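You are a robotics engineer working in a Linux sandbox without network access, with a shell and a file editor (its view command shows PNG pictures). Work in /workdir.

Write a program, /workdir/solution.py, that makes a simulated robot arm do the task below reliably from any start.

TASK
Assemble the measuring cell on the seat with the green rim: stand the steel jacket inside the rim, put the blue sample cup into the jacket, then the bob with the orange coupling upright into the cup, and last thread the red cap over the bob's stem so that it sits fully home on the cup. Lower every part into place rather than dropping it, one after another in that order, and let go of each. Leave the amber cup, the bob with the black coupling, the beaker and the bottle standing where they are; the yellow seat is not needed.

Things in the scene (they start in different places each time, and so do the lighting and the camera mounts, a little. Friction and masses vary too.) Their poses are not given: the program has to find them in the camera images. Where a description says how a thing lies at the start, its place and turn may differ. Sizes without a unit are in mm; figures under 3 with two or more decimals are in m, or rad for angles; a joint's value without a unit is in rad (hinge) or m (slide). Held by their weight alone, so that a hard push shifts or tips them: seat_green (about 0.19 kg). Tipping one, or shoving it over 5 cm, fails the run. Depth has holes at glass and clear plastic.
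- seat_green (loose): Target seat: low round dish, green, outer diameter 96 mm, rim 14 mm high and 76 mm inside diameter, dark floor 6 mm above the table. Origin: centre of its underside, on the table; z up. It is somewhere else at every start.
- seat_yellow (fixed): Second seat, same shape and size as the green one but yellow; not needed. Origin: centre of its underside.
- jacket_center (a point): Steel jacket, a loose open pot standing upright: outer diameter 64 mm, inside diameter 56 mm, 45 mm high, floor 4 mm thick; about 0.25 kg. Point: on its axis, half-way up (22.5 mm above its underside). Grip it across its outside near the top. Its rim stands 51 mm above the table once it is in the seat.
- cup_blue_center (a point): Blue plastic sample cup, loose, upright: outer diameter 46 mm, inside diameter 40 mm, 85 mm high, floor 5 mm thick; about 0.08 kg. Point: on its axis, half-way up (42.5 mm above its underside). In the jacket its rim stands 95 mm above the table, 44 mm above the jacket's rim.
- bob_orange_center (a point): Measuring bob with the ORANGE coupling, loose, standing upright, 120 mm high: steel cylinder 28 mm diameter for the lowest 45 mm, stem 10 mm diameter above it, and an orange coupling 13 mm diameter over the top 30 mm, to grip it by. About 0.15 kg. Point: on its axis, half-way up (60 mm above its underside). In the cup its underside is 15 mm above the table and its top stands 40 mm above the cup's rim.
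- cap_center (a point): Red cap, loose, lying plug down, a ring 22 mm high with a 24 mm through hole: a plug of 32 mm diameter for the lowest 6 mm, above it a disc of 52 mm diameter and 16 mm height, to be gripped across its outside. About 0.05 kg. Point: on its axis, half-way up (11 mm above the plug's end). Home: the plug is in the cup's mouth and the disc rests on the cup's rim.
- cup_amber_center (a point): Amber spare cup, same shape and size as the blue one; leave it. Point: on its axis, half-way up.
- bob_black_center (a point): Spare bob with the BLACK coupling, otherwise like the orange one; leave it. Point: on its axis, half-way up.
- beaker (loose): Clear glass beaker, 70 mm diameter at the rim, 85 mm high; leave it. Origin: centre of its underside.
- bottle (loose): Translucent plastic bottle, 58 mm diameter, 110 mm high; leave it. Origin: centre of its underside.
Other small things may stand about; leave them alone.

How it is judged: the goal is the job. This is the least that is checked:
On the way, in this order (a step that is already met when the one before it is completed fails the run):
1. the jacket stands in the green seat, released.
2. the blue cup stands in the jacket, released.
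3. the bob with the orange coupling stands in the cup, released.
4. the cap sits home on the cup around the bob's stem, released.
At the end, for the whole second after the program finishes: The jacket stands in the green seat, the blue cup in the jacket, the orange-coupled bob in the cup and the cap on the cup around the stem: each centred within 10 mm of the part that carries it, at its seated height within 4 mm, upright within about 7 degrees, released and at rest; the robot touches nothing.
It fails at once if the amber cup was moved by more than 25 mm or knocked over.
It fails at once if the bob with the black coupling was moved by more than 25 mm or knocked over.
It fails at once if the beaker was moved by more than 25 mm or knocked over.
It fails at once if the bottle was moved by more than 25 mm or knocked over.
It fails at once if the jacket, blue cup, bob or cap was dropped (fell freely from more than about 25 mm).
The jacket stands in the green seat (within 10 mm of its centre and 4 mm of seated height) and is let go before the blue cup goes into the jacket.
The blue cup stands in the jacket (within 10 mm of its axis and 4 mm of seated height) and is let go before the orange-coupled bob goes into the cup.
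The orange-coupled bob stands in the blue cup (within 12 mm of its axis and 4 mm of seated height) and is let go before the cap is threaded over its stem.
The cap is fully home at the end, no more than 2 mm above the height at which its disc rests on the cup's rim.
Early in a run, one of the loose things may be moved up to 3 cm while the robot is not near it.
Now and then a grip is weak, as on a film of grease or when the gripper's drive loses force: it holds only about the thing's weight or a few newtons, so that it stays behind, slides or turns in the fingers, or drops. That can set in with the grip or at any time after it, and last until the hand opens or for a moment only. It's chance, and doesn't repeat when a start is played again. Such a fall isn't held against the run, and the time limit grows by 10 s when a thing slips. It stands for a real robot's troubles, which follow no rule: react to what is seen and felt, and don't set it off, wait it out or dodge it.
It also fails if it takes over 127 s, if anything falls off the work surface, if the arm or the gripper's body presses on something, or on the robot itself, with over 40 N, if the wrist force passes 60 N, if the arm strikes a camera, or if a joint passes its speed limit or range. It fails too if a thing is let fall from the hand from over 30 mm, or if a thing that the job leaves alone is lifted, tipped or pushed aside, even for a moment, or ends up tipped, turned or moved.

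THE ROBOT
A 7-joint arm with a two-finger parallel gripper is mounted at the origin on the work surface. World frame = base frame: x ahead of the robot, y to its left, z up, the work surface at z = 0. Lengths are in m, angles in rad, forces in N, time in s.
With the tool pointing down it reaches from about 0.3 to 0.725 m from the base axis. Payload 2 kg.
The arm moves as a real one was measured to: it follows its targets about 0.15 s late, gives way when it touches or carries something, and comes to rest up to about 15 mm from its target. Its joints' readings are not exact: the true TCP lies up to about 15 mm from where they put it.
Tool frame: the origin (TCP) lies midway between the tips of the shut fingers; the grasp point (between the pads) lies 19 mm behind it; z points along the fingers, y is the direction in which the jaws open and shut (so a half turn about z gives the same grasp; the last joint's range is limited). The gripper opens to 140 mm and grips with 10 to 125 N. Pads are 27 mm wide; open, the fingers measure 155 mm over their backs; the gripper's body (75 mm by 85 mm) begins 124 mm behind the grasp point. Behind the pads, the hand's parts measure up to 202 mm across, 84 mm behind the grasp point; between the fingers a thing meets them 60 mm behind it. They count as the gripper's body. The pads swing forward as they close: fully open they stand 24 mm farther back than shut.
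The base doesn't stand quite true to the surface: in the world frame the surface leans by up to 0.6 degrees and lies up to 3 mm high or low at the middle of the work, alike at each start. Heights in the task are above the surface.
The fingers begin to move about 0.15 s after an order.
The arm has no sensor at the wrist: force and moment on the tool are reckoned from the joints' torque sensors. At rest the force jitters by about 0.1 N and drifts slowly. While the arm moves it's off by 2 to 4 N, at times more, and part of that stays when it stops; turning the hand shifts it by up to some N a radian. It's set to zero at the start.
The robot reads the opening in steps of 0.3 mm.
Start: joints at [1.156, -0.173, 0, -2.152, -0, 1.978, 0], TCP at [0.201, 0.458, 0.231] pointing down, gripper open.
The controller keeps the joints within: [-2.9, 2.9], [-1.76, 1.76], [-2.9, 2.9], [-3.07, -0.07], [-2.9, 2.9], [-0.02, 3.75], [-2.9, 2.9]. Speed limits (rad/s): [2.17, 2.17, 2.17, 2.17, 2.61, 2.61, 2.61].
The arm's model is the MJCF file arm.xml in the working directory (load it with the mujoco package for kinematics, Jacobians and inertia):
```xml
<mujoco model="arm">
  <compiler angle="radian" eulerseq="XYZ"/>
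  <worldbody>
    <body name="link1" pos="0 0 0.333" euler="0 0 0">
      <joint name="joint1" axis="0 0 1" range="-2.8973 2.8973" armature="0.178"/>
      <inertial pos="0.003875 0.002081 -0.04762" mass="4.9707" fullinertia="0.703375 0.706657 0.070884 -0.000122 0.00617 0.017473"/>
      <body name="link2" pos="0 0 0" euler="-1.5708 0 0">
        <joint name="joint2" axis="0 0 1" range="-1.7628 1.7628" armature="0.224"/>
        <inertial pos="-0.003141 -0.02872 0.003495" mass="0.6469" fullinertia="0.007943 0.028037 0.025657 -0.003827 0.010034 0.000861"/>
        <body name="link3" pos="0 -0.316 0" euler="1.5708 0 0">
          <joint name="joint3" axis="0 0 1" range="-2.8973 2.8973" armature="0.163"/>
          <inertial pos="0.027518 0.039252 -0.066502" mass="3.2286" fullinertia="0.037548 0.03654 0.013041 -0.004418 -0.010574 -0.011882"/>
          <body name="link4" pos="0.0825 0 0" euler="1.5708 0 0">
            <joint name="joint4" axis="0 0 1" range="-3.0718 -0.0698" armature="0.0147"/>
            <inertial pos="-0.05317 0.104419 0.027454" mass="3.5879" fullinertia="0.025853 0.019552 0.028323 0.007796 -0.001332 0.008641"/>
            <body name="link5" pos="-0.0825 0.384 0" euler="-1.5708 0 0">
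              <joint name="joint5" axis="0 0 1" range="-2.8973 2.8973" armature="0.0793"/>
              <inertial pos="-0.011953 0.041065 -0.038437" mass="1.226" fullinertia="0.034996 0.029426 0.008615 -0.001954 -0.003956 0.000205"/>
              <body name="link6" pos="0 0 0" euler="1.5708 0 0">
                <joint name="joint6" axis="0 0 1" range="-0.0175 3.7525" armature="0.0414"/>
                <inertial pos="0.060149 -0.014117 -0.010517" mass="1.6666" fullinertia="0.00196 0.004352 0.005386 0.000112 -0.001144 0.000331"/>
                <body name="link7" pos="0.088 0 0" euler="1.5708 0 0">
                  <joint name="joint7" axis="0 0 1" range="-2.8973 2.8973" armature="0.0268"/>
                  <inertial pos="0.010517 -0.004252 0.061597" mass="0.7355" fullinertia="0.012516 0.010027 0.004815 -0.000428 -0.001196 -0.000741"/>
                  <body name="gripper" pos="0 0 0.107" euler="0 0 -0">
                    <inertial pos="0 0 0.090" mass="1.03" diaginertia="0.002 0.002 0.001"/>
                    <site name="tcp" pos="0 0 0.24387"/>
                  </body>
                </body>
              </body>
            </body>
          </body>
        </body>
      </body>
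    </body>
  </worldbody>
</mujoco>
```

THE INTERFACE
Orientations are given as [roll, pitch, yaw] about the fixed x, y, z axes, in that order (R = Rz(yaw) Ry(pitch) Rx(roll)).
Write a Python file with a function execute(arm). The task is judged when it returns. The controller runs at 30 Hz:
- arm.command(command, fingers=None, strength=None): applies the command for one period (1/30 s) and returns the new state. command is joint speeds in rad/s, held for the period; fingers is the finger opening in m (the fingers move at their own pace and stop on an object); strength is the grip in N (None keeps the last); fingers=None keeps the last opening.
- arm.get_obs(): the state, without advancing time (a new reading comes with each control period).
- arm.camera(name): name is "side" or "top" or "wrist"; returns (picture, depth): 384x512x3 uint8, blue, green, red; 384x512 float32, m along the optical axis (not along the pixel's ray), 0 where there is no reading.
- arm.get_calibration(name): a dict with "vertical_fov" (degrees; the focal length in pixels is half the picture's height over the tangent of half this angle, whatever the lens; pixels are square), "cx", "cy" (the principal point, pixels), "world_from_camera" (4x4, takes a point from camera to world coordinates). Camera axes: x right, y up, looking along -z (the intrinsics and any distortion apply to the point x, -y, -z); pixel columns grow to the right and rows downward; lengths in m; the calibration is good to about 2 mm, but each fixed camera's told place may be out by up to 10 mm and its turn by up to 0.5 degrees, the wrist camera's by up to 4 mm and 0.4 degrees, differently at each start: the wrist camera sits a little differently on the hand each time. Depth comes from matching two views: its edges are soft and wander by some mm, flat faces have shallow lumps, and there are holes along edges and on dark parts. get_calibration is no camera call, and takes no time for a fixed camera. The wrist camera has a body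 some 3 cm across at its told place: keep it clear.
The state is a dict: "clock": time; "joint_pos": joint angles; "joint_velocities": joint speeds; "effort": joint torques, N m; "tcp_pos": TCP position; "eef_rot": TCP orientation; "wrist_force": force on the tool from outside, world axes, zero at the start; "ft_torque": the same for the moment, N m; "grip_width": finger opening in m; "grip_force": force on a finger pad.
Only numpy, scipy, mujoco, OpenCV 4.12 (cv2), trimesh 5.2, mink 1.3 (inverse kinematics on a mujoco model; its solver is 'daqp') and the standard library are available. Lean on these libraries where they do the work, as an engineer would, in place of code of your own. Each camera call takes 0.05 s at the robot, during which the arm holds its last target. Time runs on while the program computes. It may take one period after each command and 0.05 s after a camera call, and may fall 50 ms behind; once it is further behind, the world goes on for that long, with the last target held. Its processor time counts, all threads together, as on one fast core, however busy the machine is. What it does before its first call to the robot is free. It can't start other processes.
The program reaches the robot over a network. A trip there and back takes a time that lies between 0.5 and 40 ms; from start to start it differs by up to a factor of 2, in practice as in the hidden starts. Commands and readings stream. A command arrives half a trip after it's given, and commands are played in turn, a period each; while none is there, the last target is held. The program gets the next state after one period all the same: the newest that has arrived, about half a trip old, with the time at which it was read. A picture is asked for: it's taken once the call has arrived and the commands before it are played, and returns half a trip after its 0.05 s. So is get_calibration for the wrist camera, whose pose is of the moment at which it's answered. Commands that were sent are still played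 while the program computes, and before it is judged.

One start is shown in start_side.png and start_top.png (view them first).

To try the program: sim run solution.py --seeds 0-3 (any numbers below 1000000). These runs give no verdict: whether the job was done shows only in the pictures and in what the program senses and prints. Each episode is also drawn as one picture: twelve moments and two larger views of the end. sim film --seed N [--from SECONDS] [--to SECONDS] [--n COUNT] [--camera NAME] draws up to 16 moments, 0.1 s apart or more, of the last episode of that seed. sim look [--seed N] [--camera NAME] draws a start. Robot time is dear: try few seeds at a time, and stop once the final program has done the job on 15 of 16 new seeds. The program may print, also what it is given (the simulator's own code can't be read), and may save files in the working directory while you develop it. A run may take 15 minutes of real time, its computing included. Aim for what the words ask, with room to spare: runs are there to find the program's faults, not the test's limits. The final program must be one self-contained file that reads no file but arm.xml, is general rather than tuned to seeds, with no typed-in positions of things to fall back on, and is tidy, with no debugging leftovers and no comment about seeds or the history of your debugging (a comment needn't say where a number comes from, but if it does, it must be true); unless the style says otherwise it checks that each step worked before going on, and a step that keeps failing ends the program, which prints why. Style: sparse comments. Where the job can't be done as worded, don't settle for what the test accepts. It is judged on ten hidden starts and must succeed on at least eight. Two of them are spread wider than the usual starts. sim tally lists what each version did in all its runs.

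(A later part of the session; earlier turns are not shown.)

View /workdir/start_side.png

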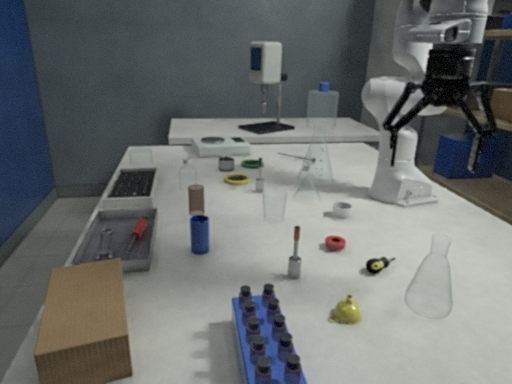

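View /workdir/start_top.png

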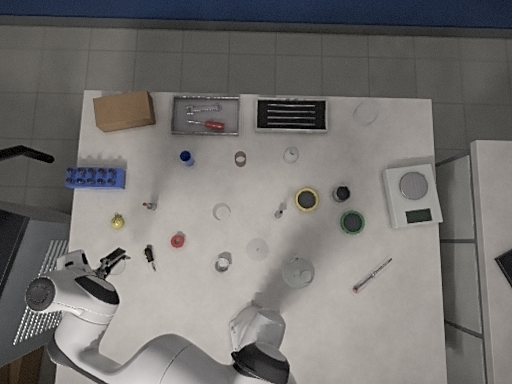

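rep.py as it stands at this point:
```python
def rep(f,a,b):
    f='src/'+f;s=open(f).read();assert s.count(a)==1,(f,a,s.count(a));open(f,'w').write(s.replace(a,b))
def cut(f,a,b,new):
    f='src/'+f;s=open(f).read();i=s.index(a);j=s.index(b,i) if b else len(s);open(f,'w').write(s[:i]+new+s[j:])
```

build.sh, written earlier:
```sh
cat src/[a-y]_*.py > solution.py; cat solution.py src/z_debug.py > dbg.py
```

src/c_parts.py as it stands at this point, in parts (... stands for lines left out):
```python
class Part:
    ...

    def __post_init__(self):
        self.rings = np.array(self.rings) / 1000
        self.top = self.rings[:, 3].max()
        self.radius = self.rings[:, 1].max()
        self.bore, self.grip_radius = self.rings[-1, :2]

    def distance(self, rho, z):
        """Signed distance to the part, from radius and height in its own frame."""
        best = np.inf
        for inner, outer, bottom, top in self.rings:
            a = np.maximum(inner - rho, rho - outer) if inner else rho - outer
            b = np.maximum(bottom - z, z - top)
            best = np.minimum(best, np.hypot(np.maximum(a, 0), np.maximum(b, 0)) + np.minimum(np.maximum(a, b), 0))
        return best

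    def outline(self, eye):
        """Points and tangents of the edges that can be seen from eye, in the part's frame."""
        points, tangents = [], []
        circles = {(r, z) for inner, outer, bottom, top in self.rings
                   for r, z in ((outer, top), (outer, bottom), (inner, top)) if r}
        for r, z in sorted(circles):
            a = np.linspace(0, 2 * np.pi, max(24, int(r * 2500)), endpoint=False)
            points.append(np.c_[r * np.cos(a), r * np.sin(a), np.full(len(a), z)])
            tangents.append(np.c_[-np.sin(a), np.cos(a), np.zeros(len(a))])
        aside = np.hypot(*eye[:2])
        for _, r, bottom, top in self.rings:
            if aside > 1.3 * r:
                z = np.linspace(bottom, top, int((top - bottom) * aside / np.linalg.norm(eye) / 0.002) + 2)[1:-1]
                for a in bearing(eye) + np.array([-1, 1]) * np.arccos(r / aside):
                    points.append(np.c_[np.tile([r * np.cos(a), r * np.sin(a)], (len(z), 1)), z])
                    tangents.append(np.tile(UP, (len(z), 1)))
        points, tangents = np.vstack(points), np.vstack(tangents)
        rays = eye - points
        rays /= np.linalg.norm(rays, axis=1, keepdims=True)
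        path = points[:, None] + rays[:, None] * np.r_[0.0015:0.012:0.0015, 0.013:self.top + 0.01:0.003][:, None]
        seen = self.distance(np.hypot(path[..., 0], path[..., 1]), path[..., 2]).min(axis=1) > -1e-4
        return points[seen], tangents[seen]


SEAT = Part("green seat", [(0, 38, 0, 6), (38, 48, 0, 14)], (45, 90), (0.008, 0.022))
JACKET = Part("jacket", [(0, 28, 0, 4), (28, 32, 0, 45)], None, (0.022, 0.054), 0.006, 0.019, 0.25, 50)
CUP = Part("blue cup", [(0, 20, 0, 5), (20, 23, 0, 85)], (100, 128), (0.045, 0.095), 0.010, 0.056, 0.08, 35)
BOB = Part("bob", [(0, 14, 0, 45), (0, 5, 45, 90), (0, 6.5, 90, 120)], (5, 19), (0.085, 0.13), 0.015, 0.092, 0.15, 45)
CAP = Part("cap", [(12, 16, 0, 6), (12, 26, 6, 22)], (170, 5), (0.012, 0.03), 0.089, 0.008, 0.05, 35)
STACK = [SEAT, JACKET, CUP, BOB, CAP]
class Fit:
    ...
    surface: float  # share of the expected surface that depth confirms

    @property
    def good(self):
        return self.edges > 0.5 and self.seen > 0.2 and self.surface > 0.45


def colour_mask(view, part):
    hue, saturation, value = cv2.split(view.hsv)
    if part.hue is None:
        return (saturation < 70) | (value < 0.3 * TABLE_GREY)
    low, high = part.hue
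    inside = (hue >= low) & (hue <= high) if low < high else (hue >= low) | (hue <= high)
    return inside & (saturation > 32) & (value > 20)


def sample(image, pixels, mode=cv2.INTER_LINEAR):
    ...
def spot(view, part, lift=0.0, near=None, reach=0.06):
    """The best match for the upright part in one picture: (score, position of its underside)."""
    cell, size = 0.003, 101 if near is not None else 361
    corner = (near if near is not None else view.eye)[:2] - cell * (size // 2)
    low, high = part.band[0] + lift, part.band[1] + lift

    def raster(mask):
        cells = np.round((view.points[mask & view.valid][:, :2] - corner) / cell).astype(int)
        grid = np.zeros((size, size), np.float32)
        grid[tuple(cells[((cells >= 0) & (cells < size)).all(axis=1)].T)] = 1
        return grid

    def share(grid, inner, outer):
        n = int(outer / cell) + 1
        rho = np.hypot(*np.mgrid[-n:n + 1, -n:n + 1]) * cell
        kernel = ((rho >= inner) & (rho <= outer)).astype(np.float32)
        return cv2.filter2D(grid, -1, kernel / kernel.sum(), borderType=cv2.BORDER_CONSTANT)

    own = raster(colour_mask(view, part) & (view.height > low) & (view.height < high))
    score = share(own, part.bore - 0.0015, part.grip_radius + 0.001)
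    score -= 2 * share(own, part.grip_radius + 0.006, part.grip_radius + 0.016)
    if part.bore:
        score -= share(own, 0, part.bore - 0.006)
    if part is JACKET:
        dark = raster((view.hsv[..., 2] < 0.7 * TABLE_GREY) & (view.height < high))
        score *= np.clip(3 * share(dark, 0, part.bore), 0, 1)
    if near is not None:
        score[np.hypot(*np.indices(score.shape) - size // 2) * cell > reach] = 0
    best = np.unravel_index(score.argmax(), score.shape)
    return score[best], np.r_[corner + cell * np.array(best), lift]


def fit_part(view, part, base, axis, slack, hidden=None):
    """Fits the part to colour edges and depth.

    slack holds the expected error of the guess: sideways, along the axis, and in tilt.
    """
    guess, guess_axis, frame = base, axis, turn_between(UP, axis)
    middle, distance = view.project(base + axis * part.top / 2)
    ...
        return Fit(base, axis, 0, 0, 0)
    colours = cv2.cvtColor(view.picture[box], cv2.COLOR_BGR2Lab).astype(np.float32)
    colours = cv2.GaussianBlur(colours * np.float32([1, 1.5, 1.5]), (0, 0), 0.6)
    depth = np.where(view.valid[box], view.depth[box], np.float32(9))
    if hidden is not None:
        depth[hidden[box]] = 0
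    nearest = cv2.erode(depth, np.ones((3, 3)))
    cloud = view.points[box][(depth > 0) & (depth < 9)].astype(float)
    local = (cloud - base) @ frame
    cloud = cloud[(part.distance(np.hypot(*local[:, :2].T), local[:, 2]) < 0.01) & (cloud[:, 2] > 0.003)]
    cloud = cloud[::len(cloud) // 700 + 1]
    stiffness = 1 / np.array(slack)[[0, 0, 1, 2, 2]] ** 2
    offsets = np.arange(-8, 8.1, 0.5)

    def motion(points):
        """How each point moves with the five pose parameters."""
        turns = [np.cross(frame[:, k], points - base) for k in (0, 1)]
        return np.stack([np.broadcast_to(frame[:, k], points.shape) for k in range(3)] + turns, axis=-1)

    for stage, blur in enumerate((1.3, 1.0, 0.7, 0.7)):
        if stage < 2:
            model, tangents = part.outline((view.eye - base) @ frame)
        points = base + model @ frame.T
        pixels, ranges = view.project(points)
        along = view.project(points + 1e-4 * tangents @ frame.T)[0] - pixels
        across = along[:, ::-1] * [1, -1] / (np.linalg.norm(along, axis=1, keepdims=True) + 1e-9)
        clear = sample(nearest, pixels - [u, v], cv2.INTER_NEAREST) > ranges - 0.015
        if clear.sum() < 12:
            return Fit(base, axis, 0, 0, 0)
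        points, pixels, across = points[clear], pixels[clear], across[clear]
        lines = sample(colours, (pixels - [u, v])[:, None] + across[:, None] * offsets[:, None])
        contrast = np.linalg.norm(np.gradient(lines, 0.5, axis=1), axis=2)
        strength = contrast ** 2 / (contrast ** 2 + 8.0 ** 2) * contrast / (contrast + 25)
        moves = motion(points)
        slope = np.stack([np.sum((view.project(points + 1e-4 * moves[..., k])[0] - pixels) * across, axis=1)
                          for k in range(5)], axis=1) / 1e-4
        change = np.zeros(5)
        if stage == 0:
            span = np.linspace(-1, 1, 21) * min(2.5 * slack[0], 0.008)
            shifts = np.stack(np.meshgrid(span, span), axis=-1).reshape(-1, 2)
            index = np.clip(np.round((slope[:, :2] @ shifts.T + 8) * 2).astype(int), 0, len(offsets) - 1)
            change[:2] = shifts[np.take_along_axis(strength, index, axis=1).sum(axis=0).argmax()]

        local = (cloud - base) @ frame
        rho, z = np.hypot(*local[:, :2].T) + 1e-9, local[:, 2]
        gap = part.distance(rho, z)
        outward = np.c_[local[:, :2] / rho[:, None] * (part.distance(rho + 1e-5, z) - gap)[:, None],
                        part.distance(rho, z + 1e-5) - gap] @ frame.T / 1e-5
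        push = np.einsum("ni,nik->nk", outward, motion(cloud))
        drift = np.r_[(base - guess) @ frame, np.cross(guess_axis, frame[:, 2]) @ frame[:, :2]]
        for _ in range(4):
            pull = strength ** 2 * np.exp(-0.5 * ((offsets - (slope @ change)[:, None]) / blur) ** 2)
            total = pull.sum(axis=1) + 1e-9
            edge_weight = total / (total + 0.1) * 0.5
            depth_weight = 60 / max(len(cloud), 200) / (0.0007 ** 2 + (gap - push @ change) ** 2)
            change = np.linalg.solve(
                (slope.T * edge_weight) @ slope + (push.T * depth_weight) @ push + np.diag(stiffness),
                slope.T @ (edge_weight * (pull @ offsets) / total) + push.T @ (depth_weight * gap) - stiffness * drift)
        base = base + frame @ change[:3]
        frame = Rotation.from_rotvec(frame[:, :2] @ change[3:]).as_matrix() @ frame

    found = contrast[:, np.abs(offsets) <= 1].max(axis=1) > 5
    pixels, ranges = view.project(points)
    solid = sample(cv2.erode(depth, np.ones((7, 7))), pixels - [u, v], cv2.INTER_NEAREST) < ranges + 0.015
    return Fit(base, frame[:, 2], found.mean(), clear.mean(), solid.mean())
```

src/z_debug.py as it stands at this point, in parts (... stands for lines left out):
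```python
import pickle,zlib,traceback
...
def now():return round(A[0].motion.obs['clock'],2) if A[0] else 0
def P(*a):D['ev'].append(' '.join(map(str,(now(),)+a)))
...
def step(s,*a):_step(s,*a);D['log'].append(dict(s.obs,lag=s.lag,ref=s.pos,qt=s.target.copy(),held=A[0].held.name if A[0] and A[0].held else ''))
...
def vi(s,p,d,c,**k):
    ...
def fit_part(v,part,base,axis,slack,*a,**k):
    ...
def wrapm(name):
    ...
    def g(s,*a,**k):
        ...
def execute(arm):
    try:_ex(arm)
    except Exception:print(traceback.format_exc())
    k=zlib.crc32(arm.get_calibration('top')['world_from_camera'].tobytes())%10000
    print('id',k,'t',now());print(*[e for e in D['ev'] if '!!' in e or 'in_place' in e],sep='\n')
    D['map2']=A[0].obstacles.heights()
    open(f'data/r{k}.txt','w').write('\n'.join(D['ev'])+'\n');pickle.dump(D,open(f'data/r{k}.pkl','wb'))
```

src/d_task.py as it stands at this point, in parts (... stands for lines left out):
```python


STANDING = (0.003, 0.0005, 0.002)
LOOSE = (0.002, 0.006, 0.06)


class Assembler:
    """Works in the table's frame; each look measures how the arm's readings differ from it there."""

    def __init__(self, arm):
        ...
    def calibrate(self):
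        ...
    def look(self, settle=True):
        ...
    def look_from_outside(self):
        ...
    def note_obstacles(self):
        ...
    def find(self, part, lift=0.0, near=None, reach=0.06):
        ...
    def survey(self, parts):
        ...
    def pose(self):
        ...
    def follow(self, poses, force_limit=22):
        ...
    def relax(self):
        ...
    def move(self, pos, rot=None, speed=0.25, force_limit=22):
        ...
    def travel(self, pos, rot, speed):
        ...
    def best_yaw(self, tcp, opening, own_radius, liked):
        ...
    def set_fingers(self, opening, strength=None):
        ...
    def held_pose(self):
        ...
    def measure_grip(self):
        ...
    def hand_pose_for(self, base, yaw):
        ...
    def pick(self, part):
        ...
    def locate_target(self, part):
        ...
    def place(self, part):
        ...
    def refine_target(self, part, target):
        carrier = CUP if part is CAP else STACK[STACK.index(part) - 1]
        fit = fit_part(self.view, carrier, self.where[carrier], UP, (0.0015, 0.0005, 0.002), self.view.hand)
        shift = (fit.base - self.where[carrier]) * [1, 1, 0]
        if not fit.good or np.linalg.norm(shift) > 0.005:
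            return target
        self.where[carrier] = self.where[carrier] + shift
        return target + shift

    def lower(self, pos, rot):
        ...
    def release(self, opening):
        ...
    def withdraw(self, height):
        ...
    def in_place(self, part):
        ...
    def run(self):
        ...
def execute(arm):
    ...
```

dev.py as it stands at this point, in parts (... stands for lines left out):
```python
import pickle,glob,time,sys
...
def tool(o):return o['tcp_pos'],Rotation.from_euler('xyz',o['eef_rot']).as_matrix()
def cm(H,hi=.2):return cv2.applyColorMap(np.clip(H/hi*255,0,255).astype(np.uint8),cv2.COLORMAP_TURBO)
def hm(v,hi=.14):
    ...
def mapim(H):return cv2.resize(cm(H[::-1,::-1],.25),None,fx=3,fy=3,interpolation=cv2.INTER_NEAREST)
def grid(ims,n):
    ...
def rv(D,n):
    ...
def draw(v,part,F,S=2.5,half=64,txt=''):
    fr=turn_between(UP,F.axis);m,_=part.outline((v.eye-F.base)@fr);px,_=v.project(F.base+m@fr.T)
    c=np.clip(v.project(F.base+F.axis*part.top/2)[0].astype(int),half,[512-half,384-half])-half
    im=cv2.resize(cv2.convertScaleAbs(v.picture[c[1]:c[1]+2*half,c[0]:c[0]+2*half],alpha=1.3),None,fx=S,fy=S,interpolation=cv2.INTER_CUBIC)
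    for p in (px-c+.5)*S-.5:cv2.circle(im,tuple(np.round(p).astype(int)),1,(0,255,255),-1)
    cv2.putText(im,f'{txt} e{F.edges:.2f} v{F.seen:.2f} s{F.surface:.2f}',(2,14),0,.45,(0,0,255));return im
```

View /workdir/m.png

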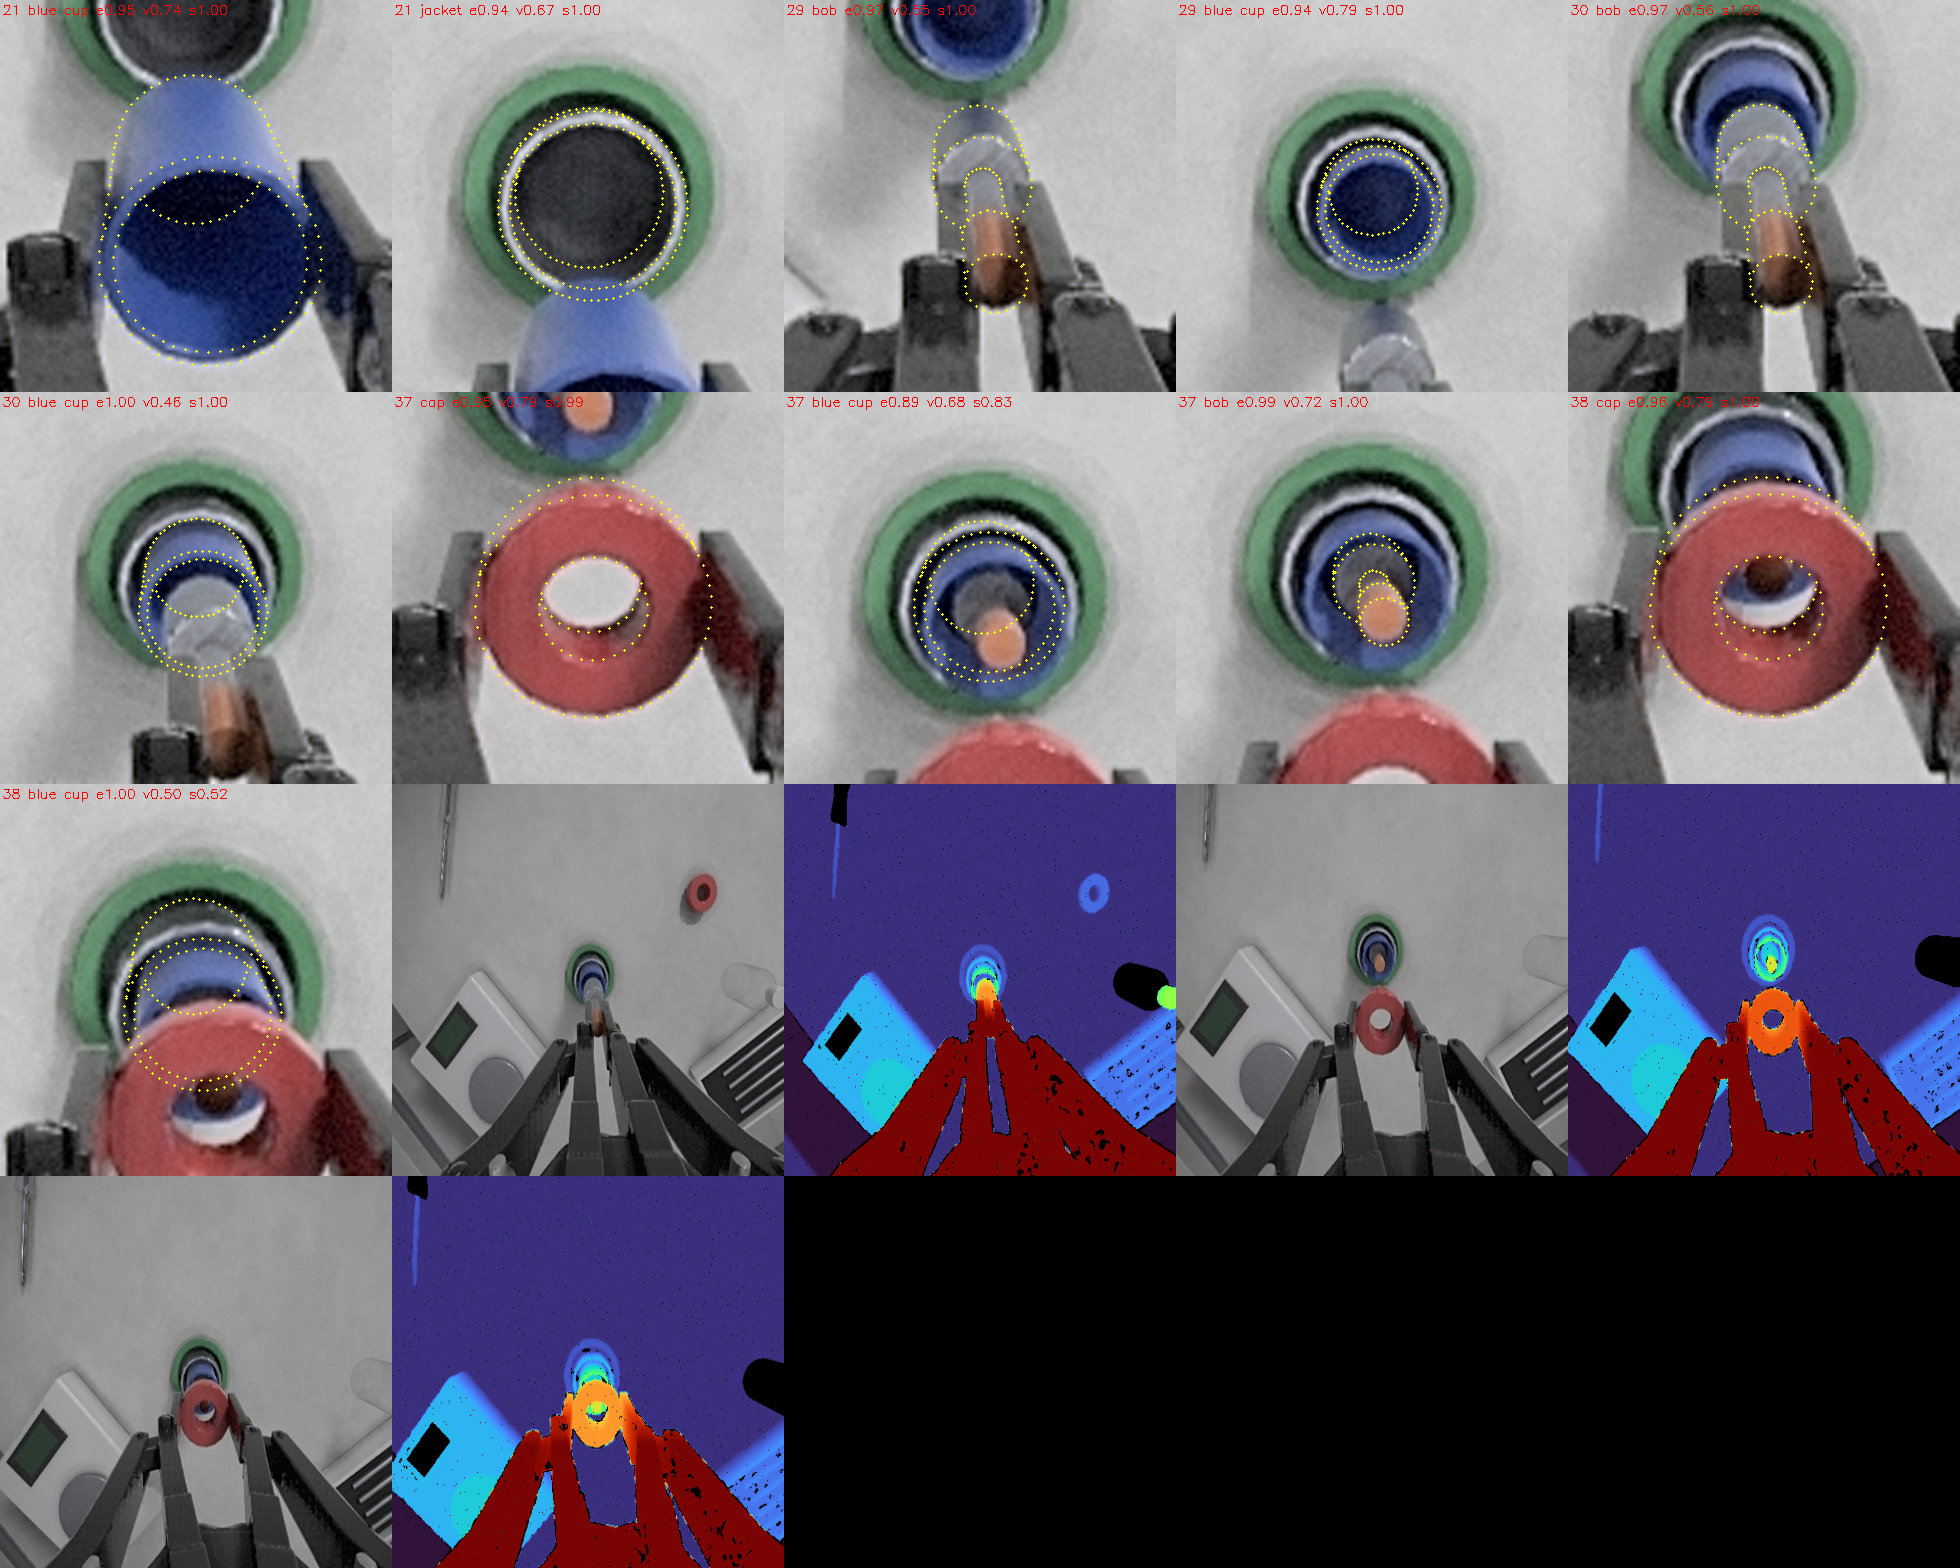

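```bash
cd /workdir; python - <<'E'
from rep import *
f='c_parts.py'
rep(f,'''def colour_mask(view, part):
    hue, saturation, value = cv2.split(view.hsv)''','''def colour_mask(hsv, part):
    hue, saturation, value = cv2.split(hsv)''')
rep(f,"colour_mask(view, part) & (view.h","colour_mask(view.hsv, part) & (view.h")
rep(f,'''    cloud = view.points[box][(depth > 0) & (depth < 9)].astype(float)
''','''    own = np.ones(depth.shape, np.float32) if part in (JACKET, BOB) else np.float32(colour_mask(view.hsv[box], part))
    cloud = view.points[box][(depth > 0) & (depth < 9) & (own > 0)].astype(float)
    own = cv2.blur(cv2.dilate(own, np.ones((3, 3))), (3, 3))
''')
rep(f,'''        lines = sample(colours, (pixels - [u, v])[:, None] + across[:, None] * offsets[:, None])
        contrast = np.linalg.norm(np.gradient(lines, 0.5, axis=1), axis=2)
''','''        lines = (pixels - [u, v])[:, None] + across[:, None] * offsets[:, None]
        contrast = np.linalg.norm(np.gradient(sample(colours, lines), 0.5, axis=1), axis=2) * sample(own, lines)
''')
cut(f,"        change = np.zeros(5)\n","        rho, z = np.hypot",'''        change, local = np.zeros(5), (cloud - base) @ frame
        if stage == 0:
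            span = np.linspace(-1, 1, 19) * min(2.5 * slack[0], 0.008)
            shifts = np.stack(np.meshgrid(span, span), axis=-1).reshape(-1, 2)
            index = np.clip(np.round((slope[:, :2] @ shifts.T + 8) * 2).astype(int), 0, len(offsets) - 1)
            score = np.take_along_axis(strength, index, axis=1).mean(axis=0)
            few = np.float32(local[::3])
            if len(few):
                rho = np.linalg.norm(few[:, None, :2] - np.float32(shifts), axis=2)
                score += 0.5 * np.exp(-0.5 * (part.distance(rho, few[:, 2:]) / 0.0015) ** 2).mean(axis=0)
            change[:2] = shifts[score.argmax()]
''')
E
sh build.sh; cat > t5.py <<'E'
exec(open('dev.py').read())
rng=np.random.default_rng(0)
for k in sys.argv[1:]:
  D=pickle.load(open(f'data/r{k}.pkl','rb'))
  for n,name,b,a,sl,f in D['fits']:
    v=rv(D,n);t0=time.time()
    R=[fit_part(v,PART[name],b+np.r_[rng.uniform(-1,1,2)*sl[0]*1.3,0],a,sl) for _ in range(6)];B=np.array([r.base for r in R])*1e3
    sp=np.ptp(B,axis=0);d=np.median(B,0)-f['base']*1e3
    if sp[:2].max()>.6 or abs(d).max()>.7:print(k,n,name,np.median(B,0),'spread',sp,'vs old',d,'e%.2f'%R[0].edges,round((time.time()-t0)/6,3))
E
OMP_NUM_THREADS=1 python t5.py 9195
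```

```text
9195 17 jacket [ 529.  -378.7    9.6] spread [0.4 0.7 2. ] vs old [-0.1 -0.2  1.9] e0.90 0.013
9195 20 blue cup [ 367.1 -270.8   13.5] spread [3.8 2.5 0.7] vs old [ 0.  0. -0.] e0.92 0.014
9195 25 blue cup [ 529.2 -377.7    9.9] spread [3.4 2.3 0.6] vs old [ 0.1 -0.1  0. ] e0.98 0.012
9195 29 blue cup [ 527.  -375.8   10.1] spread [2.3 1.4 0.1] vs old [ 1.5 -1.2 -0. ] e0.98 0.012
9195 30 blue cup [ 527.7 -376.2   10.3] spread [2.5 1.2 0.3] vs old [-0.9  0.8  0.1] e0.93 0.01
9195 33 bob [ 528.5 -377.2   15.2] spread [1.4 1.1 0.1] vs old [0.3 0.2 0. ] e0.91 0.014
9195 37 blue cup [ 528.7 -377.5    9.9] spread [0.  0.  0.1] vs old [ 6.4 -1.9 -0.1] e1.00 0.013
9195 38 blue cup [ 526.3 -376.9   10.3] spread [0.5 1.6 0.1] vs old [ 7.6 -3.6  0.7] e0.83 0.01
```

```bash
cd /workdir; python - <<'E'
from rep import *
f='c_parts.py'
rep(f,"    own = cv2.blur(cv2.dilate(own, np.ones((3, 3))), (3, 3))\n","    own = cv2.GaussianBlur(own, (0, 0), 0.7)\n")
rep(f,'''        clear = sample(nearest''','''        across *= np.sign(np.sum(across * (pixels - pixels.mean(axis=0)), axis=1, keepdims=True))
        extent = across @ pixels.T
        border = extent.diagonal() > extent.max(axis=1) - 0.4
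        clear = sample(nearest''')
rep(f,"points, pixels, across = points[clear], pixels[clear], across[clear]","points, pixels, across, border = points[clear], pixels[clear], across[clear], border[clear]")
rep(f,''' * sample(own, lines)
        strength = contrast ** 2 / (contrast ** 2 + 8.0 ** 2) * contrast / (contrast + 25)
''','''
        inside, outside = (sample(own, lines + k * across[:, None]) for k in (-2, 2))
        contrast *= np.maximum(inside, outside)
        strength = contrast ** 2 / (contrast ** 2 + 8.0 ** 2) * contrast / (contrast + 25)
        if part not in (JACKET, BOB):
            strength[border] *= 2.5 * np.clip(inside - outside, 0, 1)[border]
''')
rep('d_task.py',"STANDING = (0.003, 0.0005, 0.002)","STANDING = (0.003, 0.0001, 0.001)")
rep('d_task.py',"(0.0015, 0.0005, 0.002)","(0.0015, 0.0001, 0.001)")
E
sh build.sh; OMP_NUM_THREADS=1 python t5.py 9195
```

```text
9195 17 jacket [ 529.  -378.7    9.6] spread [0.4 0.7 2. ] vs old [-0.1 -0.2  1.9] e0.90 0.013
9195 22 blue cup [ 529.4 -378.6   81.1] spread [1.  0.5 0.1] vs old [-0.1  0.2 -0.1] e0.97 0.015
9195 25 blue cup [ 529.1 -377.7   10. ] spread [3.  3.  0.5] vs old [ 0.1 -0.1  0.1] e0.98 0.013
9195 29 blue cup [ 528.3 -376.5   10.1] spread [2.2 1.8 0. ] vs old [ 2.8 -1.9  0. ] e0.98 0.013
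9195 30 blue cup [ 526.2 -376.    10.3] spread [0.5 0.5 0.2] vs old [-2.4  1.   0.1] e0.93 0.01
9195 33 bob [ 528.5 -377.2   15.2] spread [1.4 1.1 0.1] vs old [0.3 0.2 0. ] e0.91 0.012
9195 37 blue cup [ 528.6 -377.5   10. ] spread [0.  0.  0.1] vs old [ 6.3 -1.9 -0.1] e1.00 0.014
9195 38 blue cup [ 526.5 -376.6   10.4] spread [1.8 1.9 0.2] vs old [ 7.8 -3.3  0.7] e0.83 0.01
```

```bash
cd /workdir; cat > t6.py <<'E'
exec(open('dev.py').read())
D=pickle.load(open(f'data/r9195.pkl','rb'));ims=[]
for n in (25,29,30,38):
    v=rv(D,n);F=Fit(np.array([.5287,-.3775,.01]),UP,0,0,0);ims.append(draw(v,CUP,F,S=6,half=40))
    v.picture=np.uint8(colour_mask(v.hsv,CUP))[...,None]*np.uint8([255,0,0]);ims.append(draw(v,CUP,F,S=6,half=40))
    v.picture=hm(v,.2);ims.append(draw(v,CUP,F,S=6,half=40))
cv2.imwrite('m.png',grid(ims,3))
E
python t6.py
```

View /workdir/m.png

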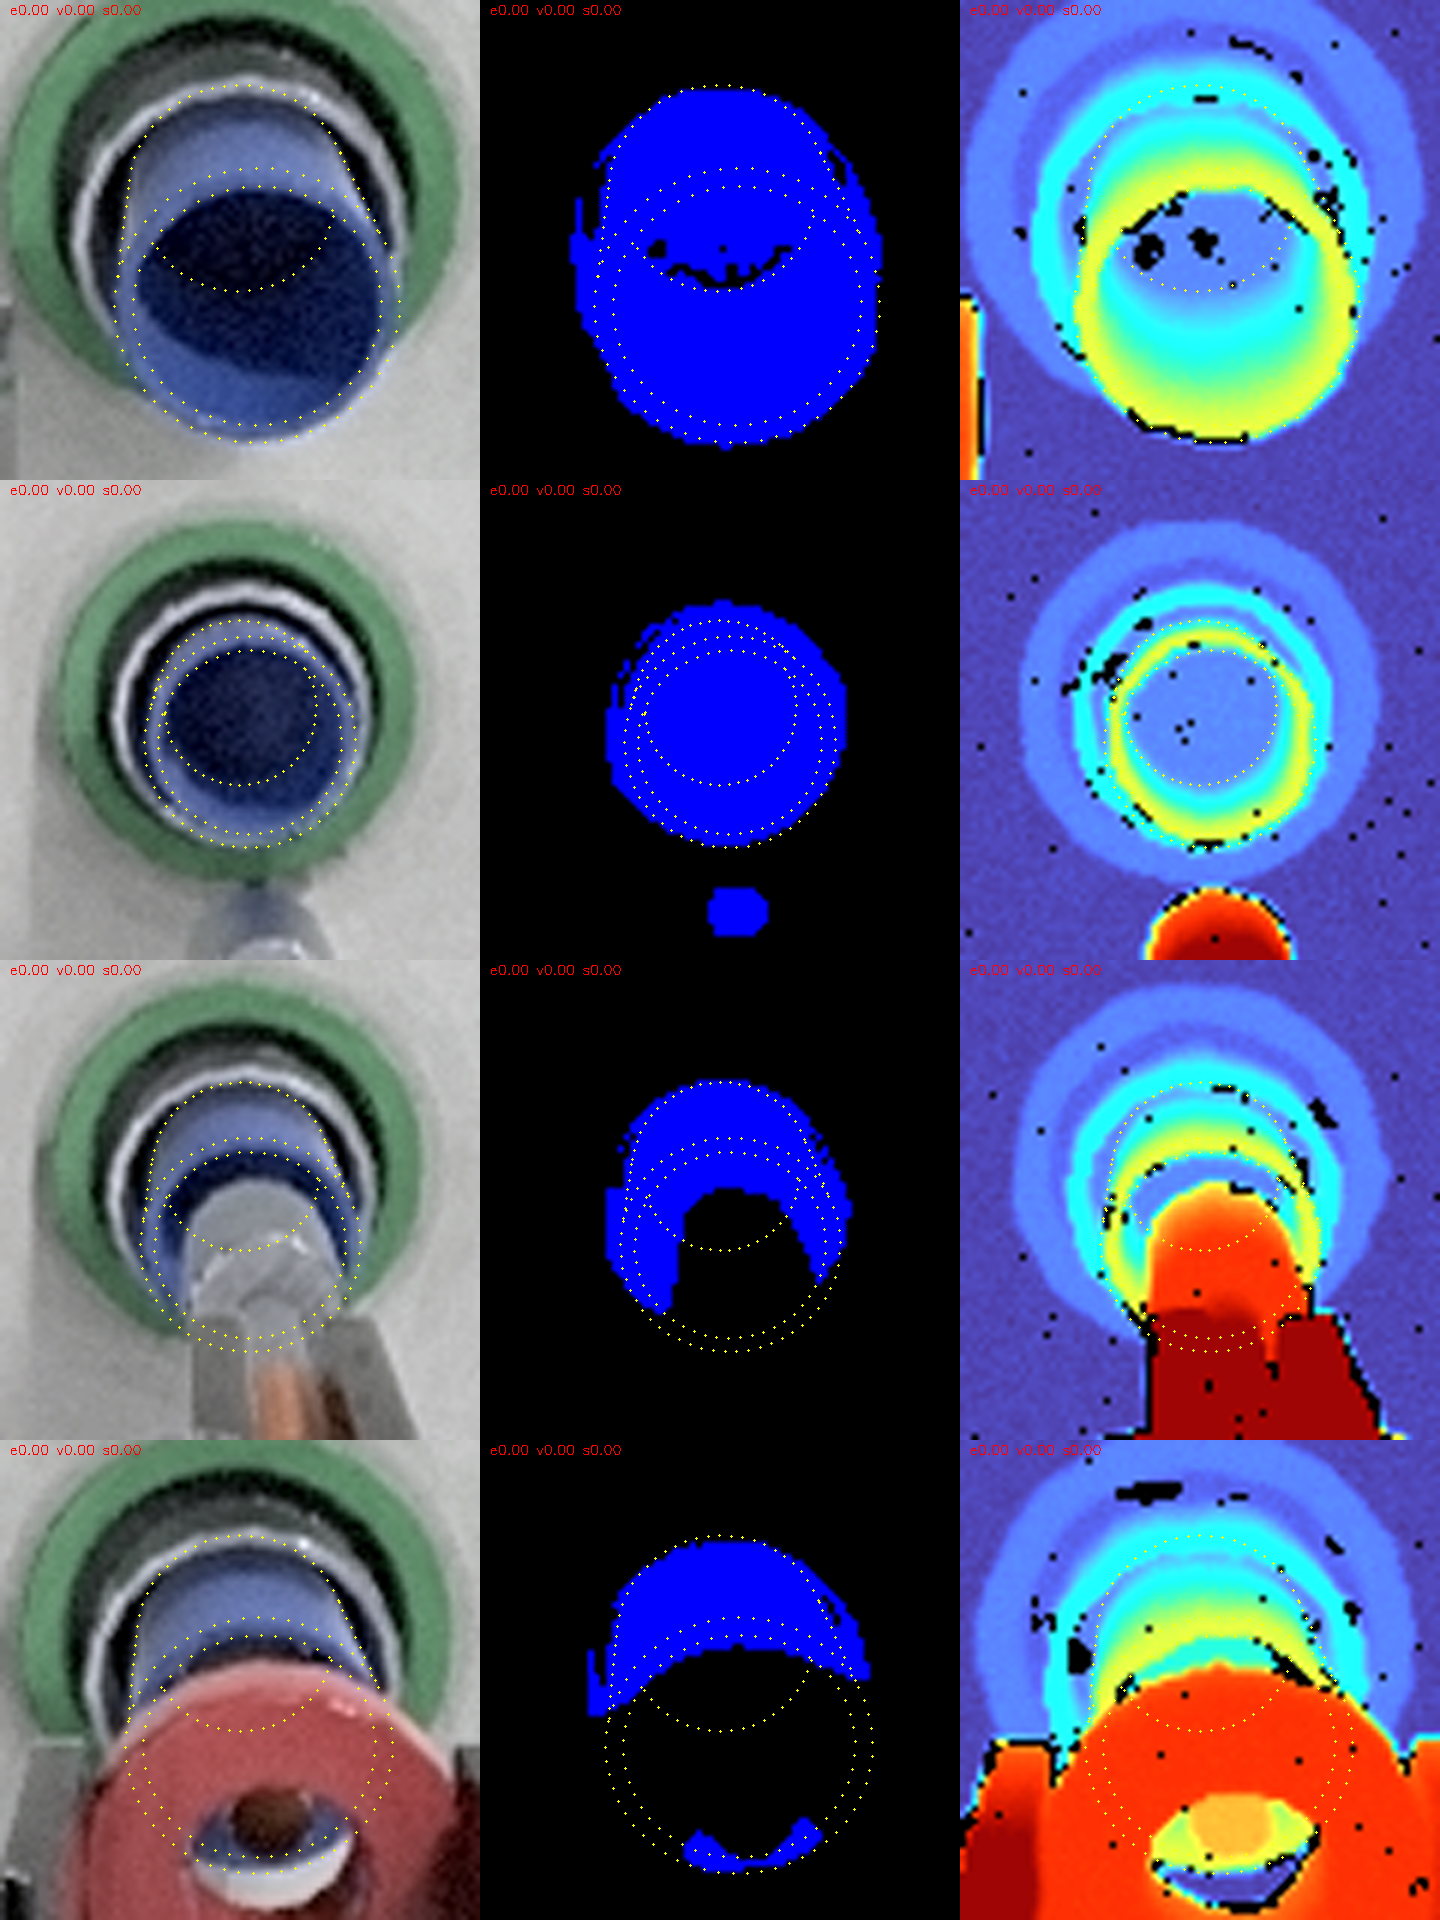

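```bash
cd /workdir; python - <<'E'
from rep import *
f='c_parts.py'
cut(f,"        across *= np.sign","        clear = sample(nearest","")
rep(f,"points, pixels, across, border = points[clear], pixels[clear], across[clear], border[clear]","points, pixels, across = points[clear], pixels[clear], across[clear]")
cut(f,"\n        inside, outside = (","        moves = motion",''' * sample(own, lines)
        strength = contrast ** 2 / (contrast ** 2 + 8.0 ** 2) * contrast / (contrast + 25)
        strength[~contour[clear]] *= 0.3
''')
rep(f,"    own = cv2.GaussianBlur(own, (0, 0), 0.7)\n","    own = cv2.blur(cv2.dilate(own, np.ones((3, 3))), (3, 3))\n")
rep(f,"model, tangents = part","model, tangents, contour = part")
rep(f,"        return points[seen], tangents[seen]\n",'''        beyond = points - 0.0015 * rays
        contour = self.distance(np.hypot(beyond[:, 0], beyond[:, 1]), beyond[:, 2]) > -5e-5
        return points[seen], tangents[seen], contour[seen]
''')
rep(f,'"""Points and tangents of the edges that can be seen from eye, in the part\'s frame."""','"""The edges seen from eye, in the part\'s frame: points, tangents, and which are contours, not creases."""')
rep(f,"score += 0.5 * np.exp(-0.5 * (part.distance(rho, few[:, 2:]) / 0.0015)","score += 0.7 * np.exp(-0.5 * (part.distance(rho, few[:, 2:]) / 0.001)")
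rep(f,"found = contrast[:, np.abs(offsets) <= 1].max(axis=1) > 5","found = contrast[:, np.abs(offsets) <= 1].max(axis=1)[contour[clear]] > 5")
rep(f,"found.mean(), clear","found.sum() / max(len(found), 1), clear")
E
sed -i 's/m,_=part.outline/m,*_=part.outline/' dev.py; sh build.sh; OMP_NUM_THREADS=1 python t5.py 9195
```

```text
9195 17 jacket [ 529.1 -378.8    9.7] spread [0.3 0.7 0.5] vs old [ 0.1 -0.2  2.1] e0.99 0.013
9195 20 blue cup [ 367.1 -270.8   13.4] spread [4.1 2.1 1.5] vs old [ 0.1  0.  -0.1] e0.91 0.012
9195 25 blue cup [ 529.2 -377.8    9.9] spread [3.7 2.5 0.7] vs old [ 0.1 -0.1 -0. ] e1.00 0.012
9195 29 blue cup [ 528.3 -376.4   10.1] spread [2.3 1.2 0. ] vs old [ 2.8 -1.8 -0. ] e1.00 0.011
9195 30 blue cup [ 526.3 -376.    10.3] spread [0.3 0.3 0.2] vs old [-2.4  1.1  0.1] e1.00 0.009
9195 31 blue cup [ 527.6 -377.3   10.3] spread [2.5 1.7 0.2] vs old [-1.2  0.5  0. ] e1.00 0.01
9195 33 bob [ 528.4 -377.2   15.2] spread [1.4 1.  0.1] vs old [0.2 0.2 0. ] e0.98 0.012
9195 37 blue cup [ 528.6 -377.5    9.8] spread [0.  0.  0.1] vs old [ 6.3 -1.8 -0.2] e1.00 0.012
9195 38 blue cup [ 526.3 -376.8   10.3] spread [0.4 1.3 0.1] vs old [ 7.7 -3.6  0.7] e1.00 0.008
```

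```bash
cd /workdir; cat > t7.py <<'E'
exec(open('dev.py').read())
s=open('src/c_parts.py').read();s=s[s.index('def fit_part'):]
s=s.replace("            few = np","            s0=score.copy()\n            few = np").replace("            change[:2] =","            DBG.append((s0,score-s0))\n            change[:2] =").replace("        base = base + frame @ change[:3]","        print(stage,change*1e3,len(cloud),clear.sum(),contour[clear].sum());base = base + frame @ change[:3]")
DBG=[];exec(s)
D=pickle.load(open(f'data/r9195.pkl','rb'));ims=[]
for n in (25,29,30,38):
    v=rv(D,n);F=fit_part(v,CUP,np.array([.5287,-.3775,.01]),UP,STANDING);print(F.base*1e3)
    a,b=DBG[-1];print(a.max(),b.max())
    ims+=[cv2.resize(cm(x.reshape(19,19),x.max()),None,fx=20,fy=20,interpolation=0) for x in (a,b,a+b)]
cv2.imwrite('m.png',grid(ims,6))
E
python t7.py
```

View /workdir/m.png

```text
0 [ 0.3 -0.4 -0.   0.  -0.1] 548 130 65
1 [ 0. -0. -0. -0. -0.] 548 128 62
2 [ 0.  0.  0. -0.  0.] 548 128 62
3 [ 0.  0.  0.  0. -0.] 548 128 62
[ 529.1 -377.9   10. ]
0.24235876 0.5413864
0 [-0.7  0.8  0.   0.1 -0.1] 612 113 70
1 [ 0.1  0.2 -0.  -0.   0. ] 612 118 70
2 [ 0.1  0.1  0.  -0.   0. ] 612 118 70
3 [ 0.  0.  0. -0.  0.] 612 117 70
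[ 528.3 -376.4   10. ]
0.2914743 0.45204172
0 [ 0. -0.  0.  0.  0.] 383 77 46
1 [ 0.  0.  0. -0.  0.] 383 77 46
2 [ 0.  0. -0. -0.  0.] 383 77 46
3 [ 0.  0. -0. -0. -0.] 383 77 46
[ 528.8 -377.5   10. ]
0.2462097 0.41450816
0 [ 0.3  0.3 -0.  -0.1  0. ] 391 56 33
1 [ 0.2 -0.6  0.   0.  -0. ] 391 54 30
2 [ 0.  -0.2  0.   0.   0. ] 391 53 28
3 [ 0. -0.  0.  0.  0.] 391 55 28
[ 529.3 -378.    10. ]
0.27312747 0.47071797
```

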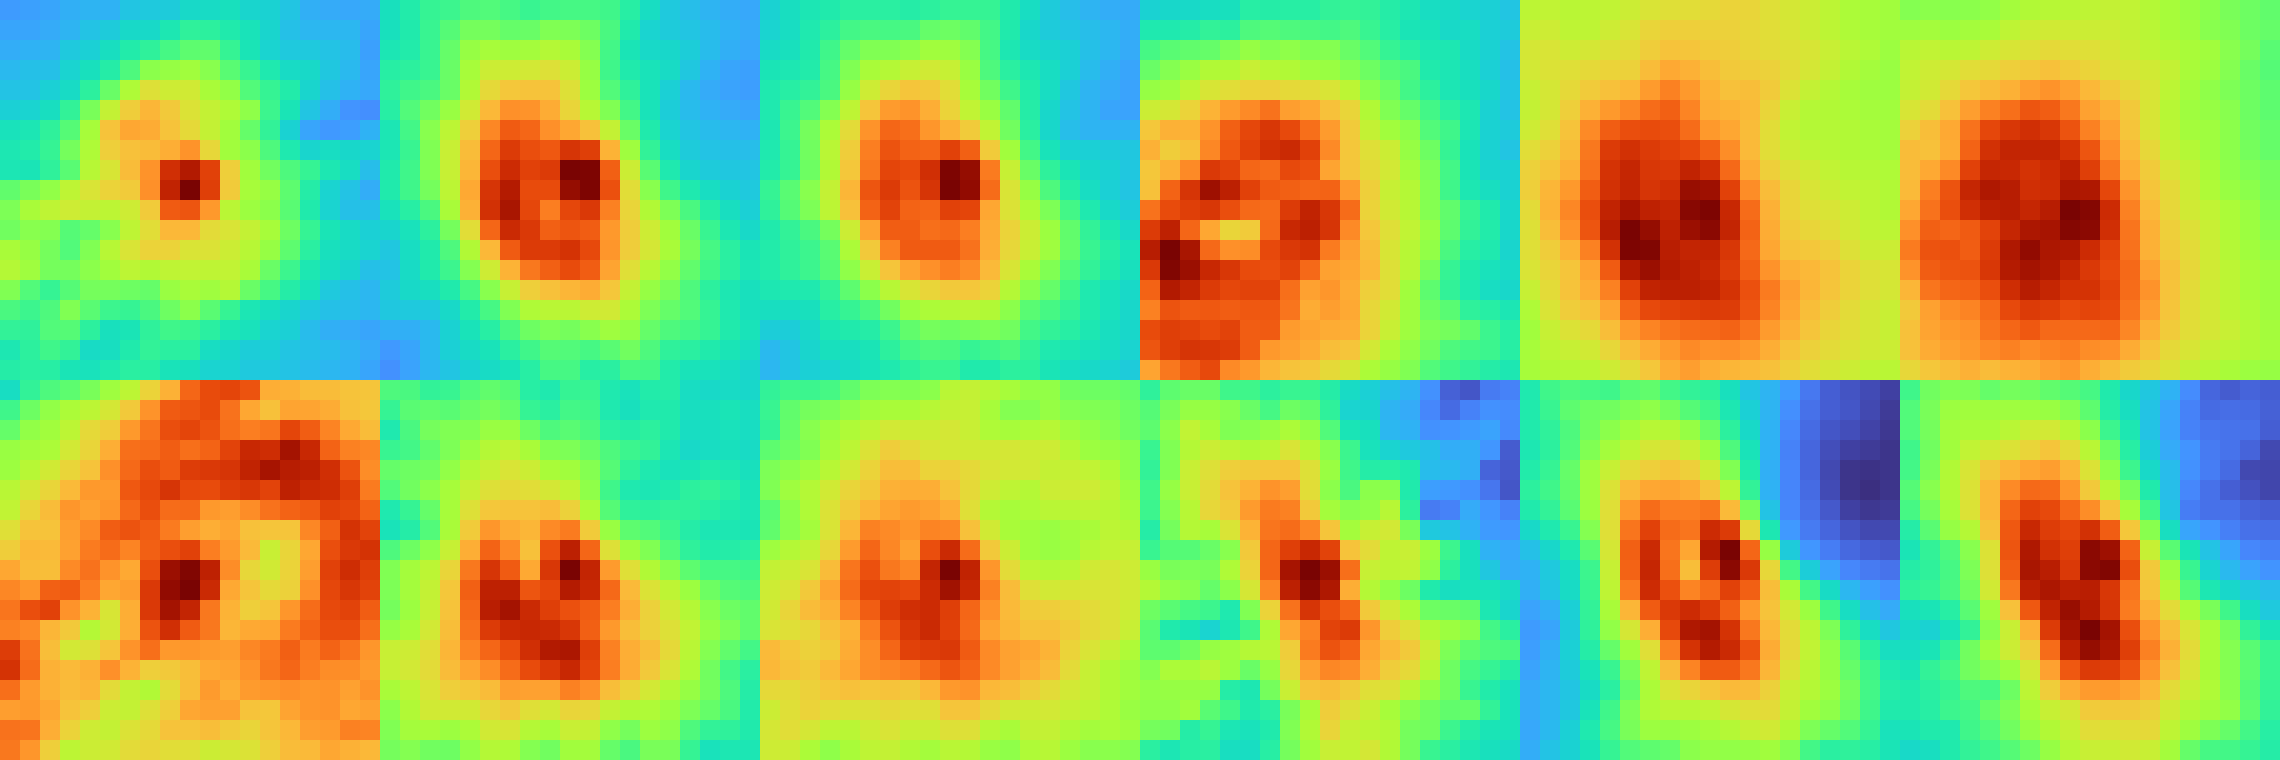

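```bash
cd /workdir; python - <<'E'
from rep import *
f='c_parts.py'
cut(f,"    def distance(","    def outline",'''    def contains(self, points):
        rho, z = np.hypot(points[..., 0], points[..., 1]), points[..., 2]
        inner, outer, bottom, top = self.rings.T.reshape(4, -1, *[1] * z.ndim)
        return ((rho >= inner) & (rho < outer) & (z > bottom) & (z < top)).any(axis=0)

    def distance(self, points, eye):
        """Distance to the nearest face that is turned towards eye, in the part's frame."""
        x, y, z = points[..., 0], points[..., 1], points[..., 2]
        rho = np.hypot(x, y)
        near_side = x * eye[0] + y * eye[1] > rho ** 2
        best = np.inf
        for inner, outer, bottom, top in self.rings:
            wall = rho - (np.where(near_side, outer, inner) if inner else outer)
            wall = wall ** 2 + (z - np.clip(z, bottom, top)) ** 2
            best = np.minimum(best, np.minimum(wall, (z - top) ** 2 + (rho - np.clip(rho, inner, outer)) ** 2))
        return np.sqrt(best)

''')
cut(f,"        seen = self.distance","        return points[seen]",'''        seen, contour = ~self.contains(path).any(axis=1), ~self.contains(points - 0.0015 * rays)
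''')
cut(f,"    local = (cloud - base) @ frame\n    cloud =","    cloud = cloud[::",'''    cloud = cloud[(part.distance((cloud - base) @ frame, (view.eye - base) @ frame) < 0.01) & (cloud[:, 2] > 0.003)]
''')
rep(f,"        if stage < 2:\n            model, tangents, contour = part.outline((view.eye - base) @ frame)","        eye = (view.eye - base) @ frame\n        if stage < 2:\n            model, tangents, contour = part.outline(eye)")
cut(f,"            few = np","        push = ",'''            if len(local):
                gaps = part.distance(local[::3, None] - np.c_[shifts, 0 * shifts[:, 0]], eye)
                score += 0.7 * np.exp(-0.5 * (gaps / 0.001) ** 2).mean(axis=0)
            change[:2] = shifts[score.argmax()]
        shifted = local - change[:3]
        gap = part.distance(shifted, eye)
        outward = (part.distance(shifted[:, None] + 1e-6 * np.eye(3), eye) - gap[:, None]) / 1e-6
        gap, outward = gap + outward @ change[:3], outward @ frame.T
''')
E
sh build.sh; OMP_NUM_THREADS=1 python t5.py 9195
```

```text
9195 17 jacket [ 528.9 -378.7    7.3] spread [0.5 0.7 2.1] vs old [-0.2 -0.2 -0.4] e1.00 0.013
9195 21 jacket [ 528.  -378.2    8.6] spread [0.2 0.2 0.6] vs old [ 0.1 -0.1  0.9] e1.00 0.013
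9195 29 blue cup [ 528.4 -376.6   10.1] spread [0.1 0.1 0.1] vs old [ 2.9 -1.9 -0. ] e1.00 0.01
9195 33 bob [ 528.4 -377.2   15.2] spread [1.5 1.  0.1] vs old [0.2 0.2 0. ] e0.98 0.009
9195 37 blue cup [ 528.7 -377.5    9.7] spread [0.1 0.  0.1] vs old [ 6.4 -1.9 -0.4] e1.00 0.01
9195 38 blue cup [ 529.  -378.     9.7] spread [1.2 2.2 0.2] vs old [10.3 -4.7  0.1] e1.00 0.008
```

```bash
cd /workdir; python - <<'E'
from rep import *
rep('d_task.py',"if not fit.good or np.linalg.norm(shift) > 0.005:","if part is CAP or not fit.good or np.linalg.norm(shift) > 0.004:")
rep('z_debug.py',"    k=zlib","    A[0].motion.wait(.5);A[0].look()\n    k=zlib")
E
sh build.sh; sim run dbg.py --seeds 1-6
```

```text
seed 1: ran (22.57 s, 0.96 s of it while the program computed)
  peaks (forces smoothed over 0.04 s; joint_speed as a share of its limit): {'wrist_N': 10.69, 'joint_speed': 0.54}
  printed:
    Stopped: the jacket is not in place.
    id 3307 t 21.16
    20.48    in_place jacket False
    20.48 !! run the jacket is not in place
seed 2: ran (60.59 s, 1.22 s of it while the program computed)
  peaks (forces smoothed over 0.04 s; joint_speed as a share of its limit): {'wrist_N': 8.01, 'joint_speed': 0.54}
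  printed:
    The cell is assembled.
    id 8831 t 59.14
    17.75    in_place jacket True [-0.4  1. ]
    30.07    in_place blue cup True [-0.7  1. ]
    45.36    in_place bob True [-0.9  0.7]
    58.46    in_place cap True [-0.9  1.6]
seed 3: ran (59.91 s, 1.43 s of it while the program computed)
  peaks (forces smoothed over 0.04 s; joint_speed as a share of its limit): {'wrist_N': 10.3, 'joint_speed': 0.91}
  printed:
    The cell is assembled.
    id 137 t 58.45
    20.01    in_place jacket True [-0.2  1.4]
    33.77    in_place blue cup True [-0.4  0.2]
    45.78    in_place bob True [-0.4  0.5]
    57.77    in_place cap True [-0.9  0.3]
seed 4: ran (57.59 s, 1.42 s of it while the program computed)
  peaks (forces smoothed over 0.04 s; joint_speed as a share of its limit): {'wrist_N': 7.29, 'joint_speed': 0.73}
  printed:
    The cell is assembled.
    id 3314 t 56.07
    18.56    in_place jacket True [-1.   0.7]
    30.27    in_place blue cup True [-0.5  0.7]
    44.1    in_place bob True [-0.4  0.7]
    55.38    in_place cap True [-0.8  0.6]
seed 5: ran (23.33 s, 0.93 s of it while the program computed)
  peaks (forces smoothed over 0.04 s; joint_speed as a share of its limit): {'wrist_N': 8.98, 'joint_speed': 0.59}
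  printed:
    Stopped: the jacket is not in place.
    id 8457 t 21.93
    21.16    in_place jacket False
    21.16 !! run the jacket is not in place
seed 6: ran (59.71 s, 1.2 s of it while the program computed)
  peaks (forces smoothed over 0.04 s; joint_speed as a share of its limit): {'wrist_N': 9.77, 'joint_speed': 0.66}
  printed:
    The cell is assembled.
    id 8854 t 58.27
    16.69    in_place jacket True [-1.   0.7]
    28.5    in_place blue cup True [-0.7  1.3]
    44.04    in_place bob True [-0.3  0.8]
    57.58    in_place cap True [-0.8  1.4]
seed 1 drawn, picture: /workdir/pics/film_15_1.png
seed 2 drawn, picture: /workdir/pics/film_15_2.png
seed 3 drawn, picture: /workdir/pics/film_15_3.png
seed 4 drawn, picture: /workdir/pics/film_15_4.png
seed 5 drawn, picture: /workdir/pics/film_15_5.png
seed 6 drawn, picture: /workdir/pics/film_15_6.png
6 run
```

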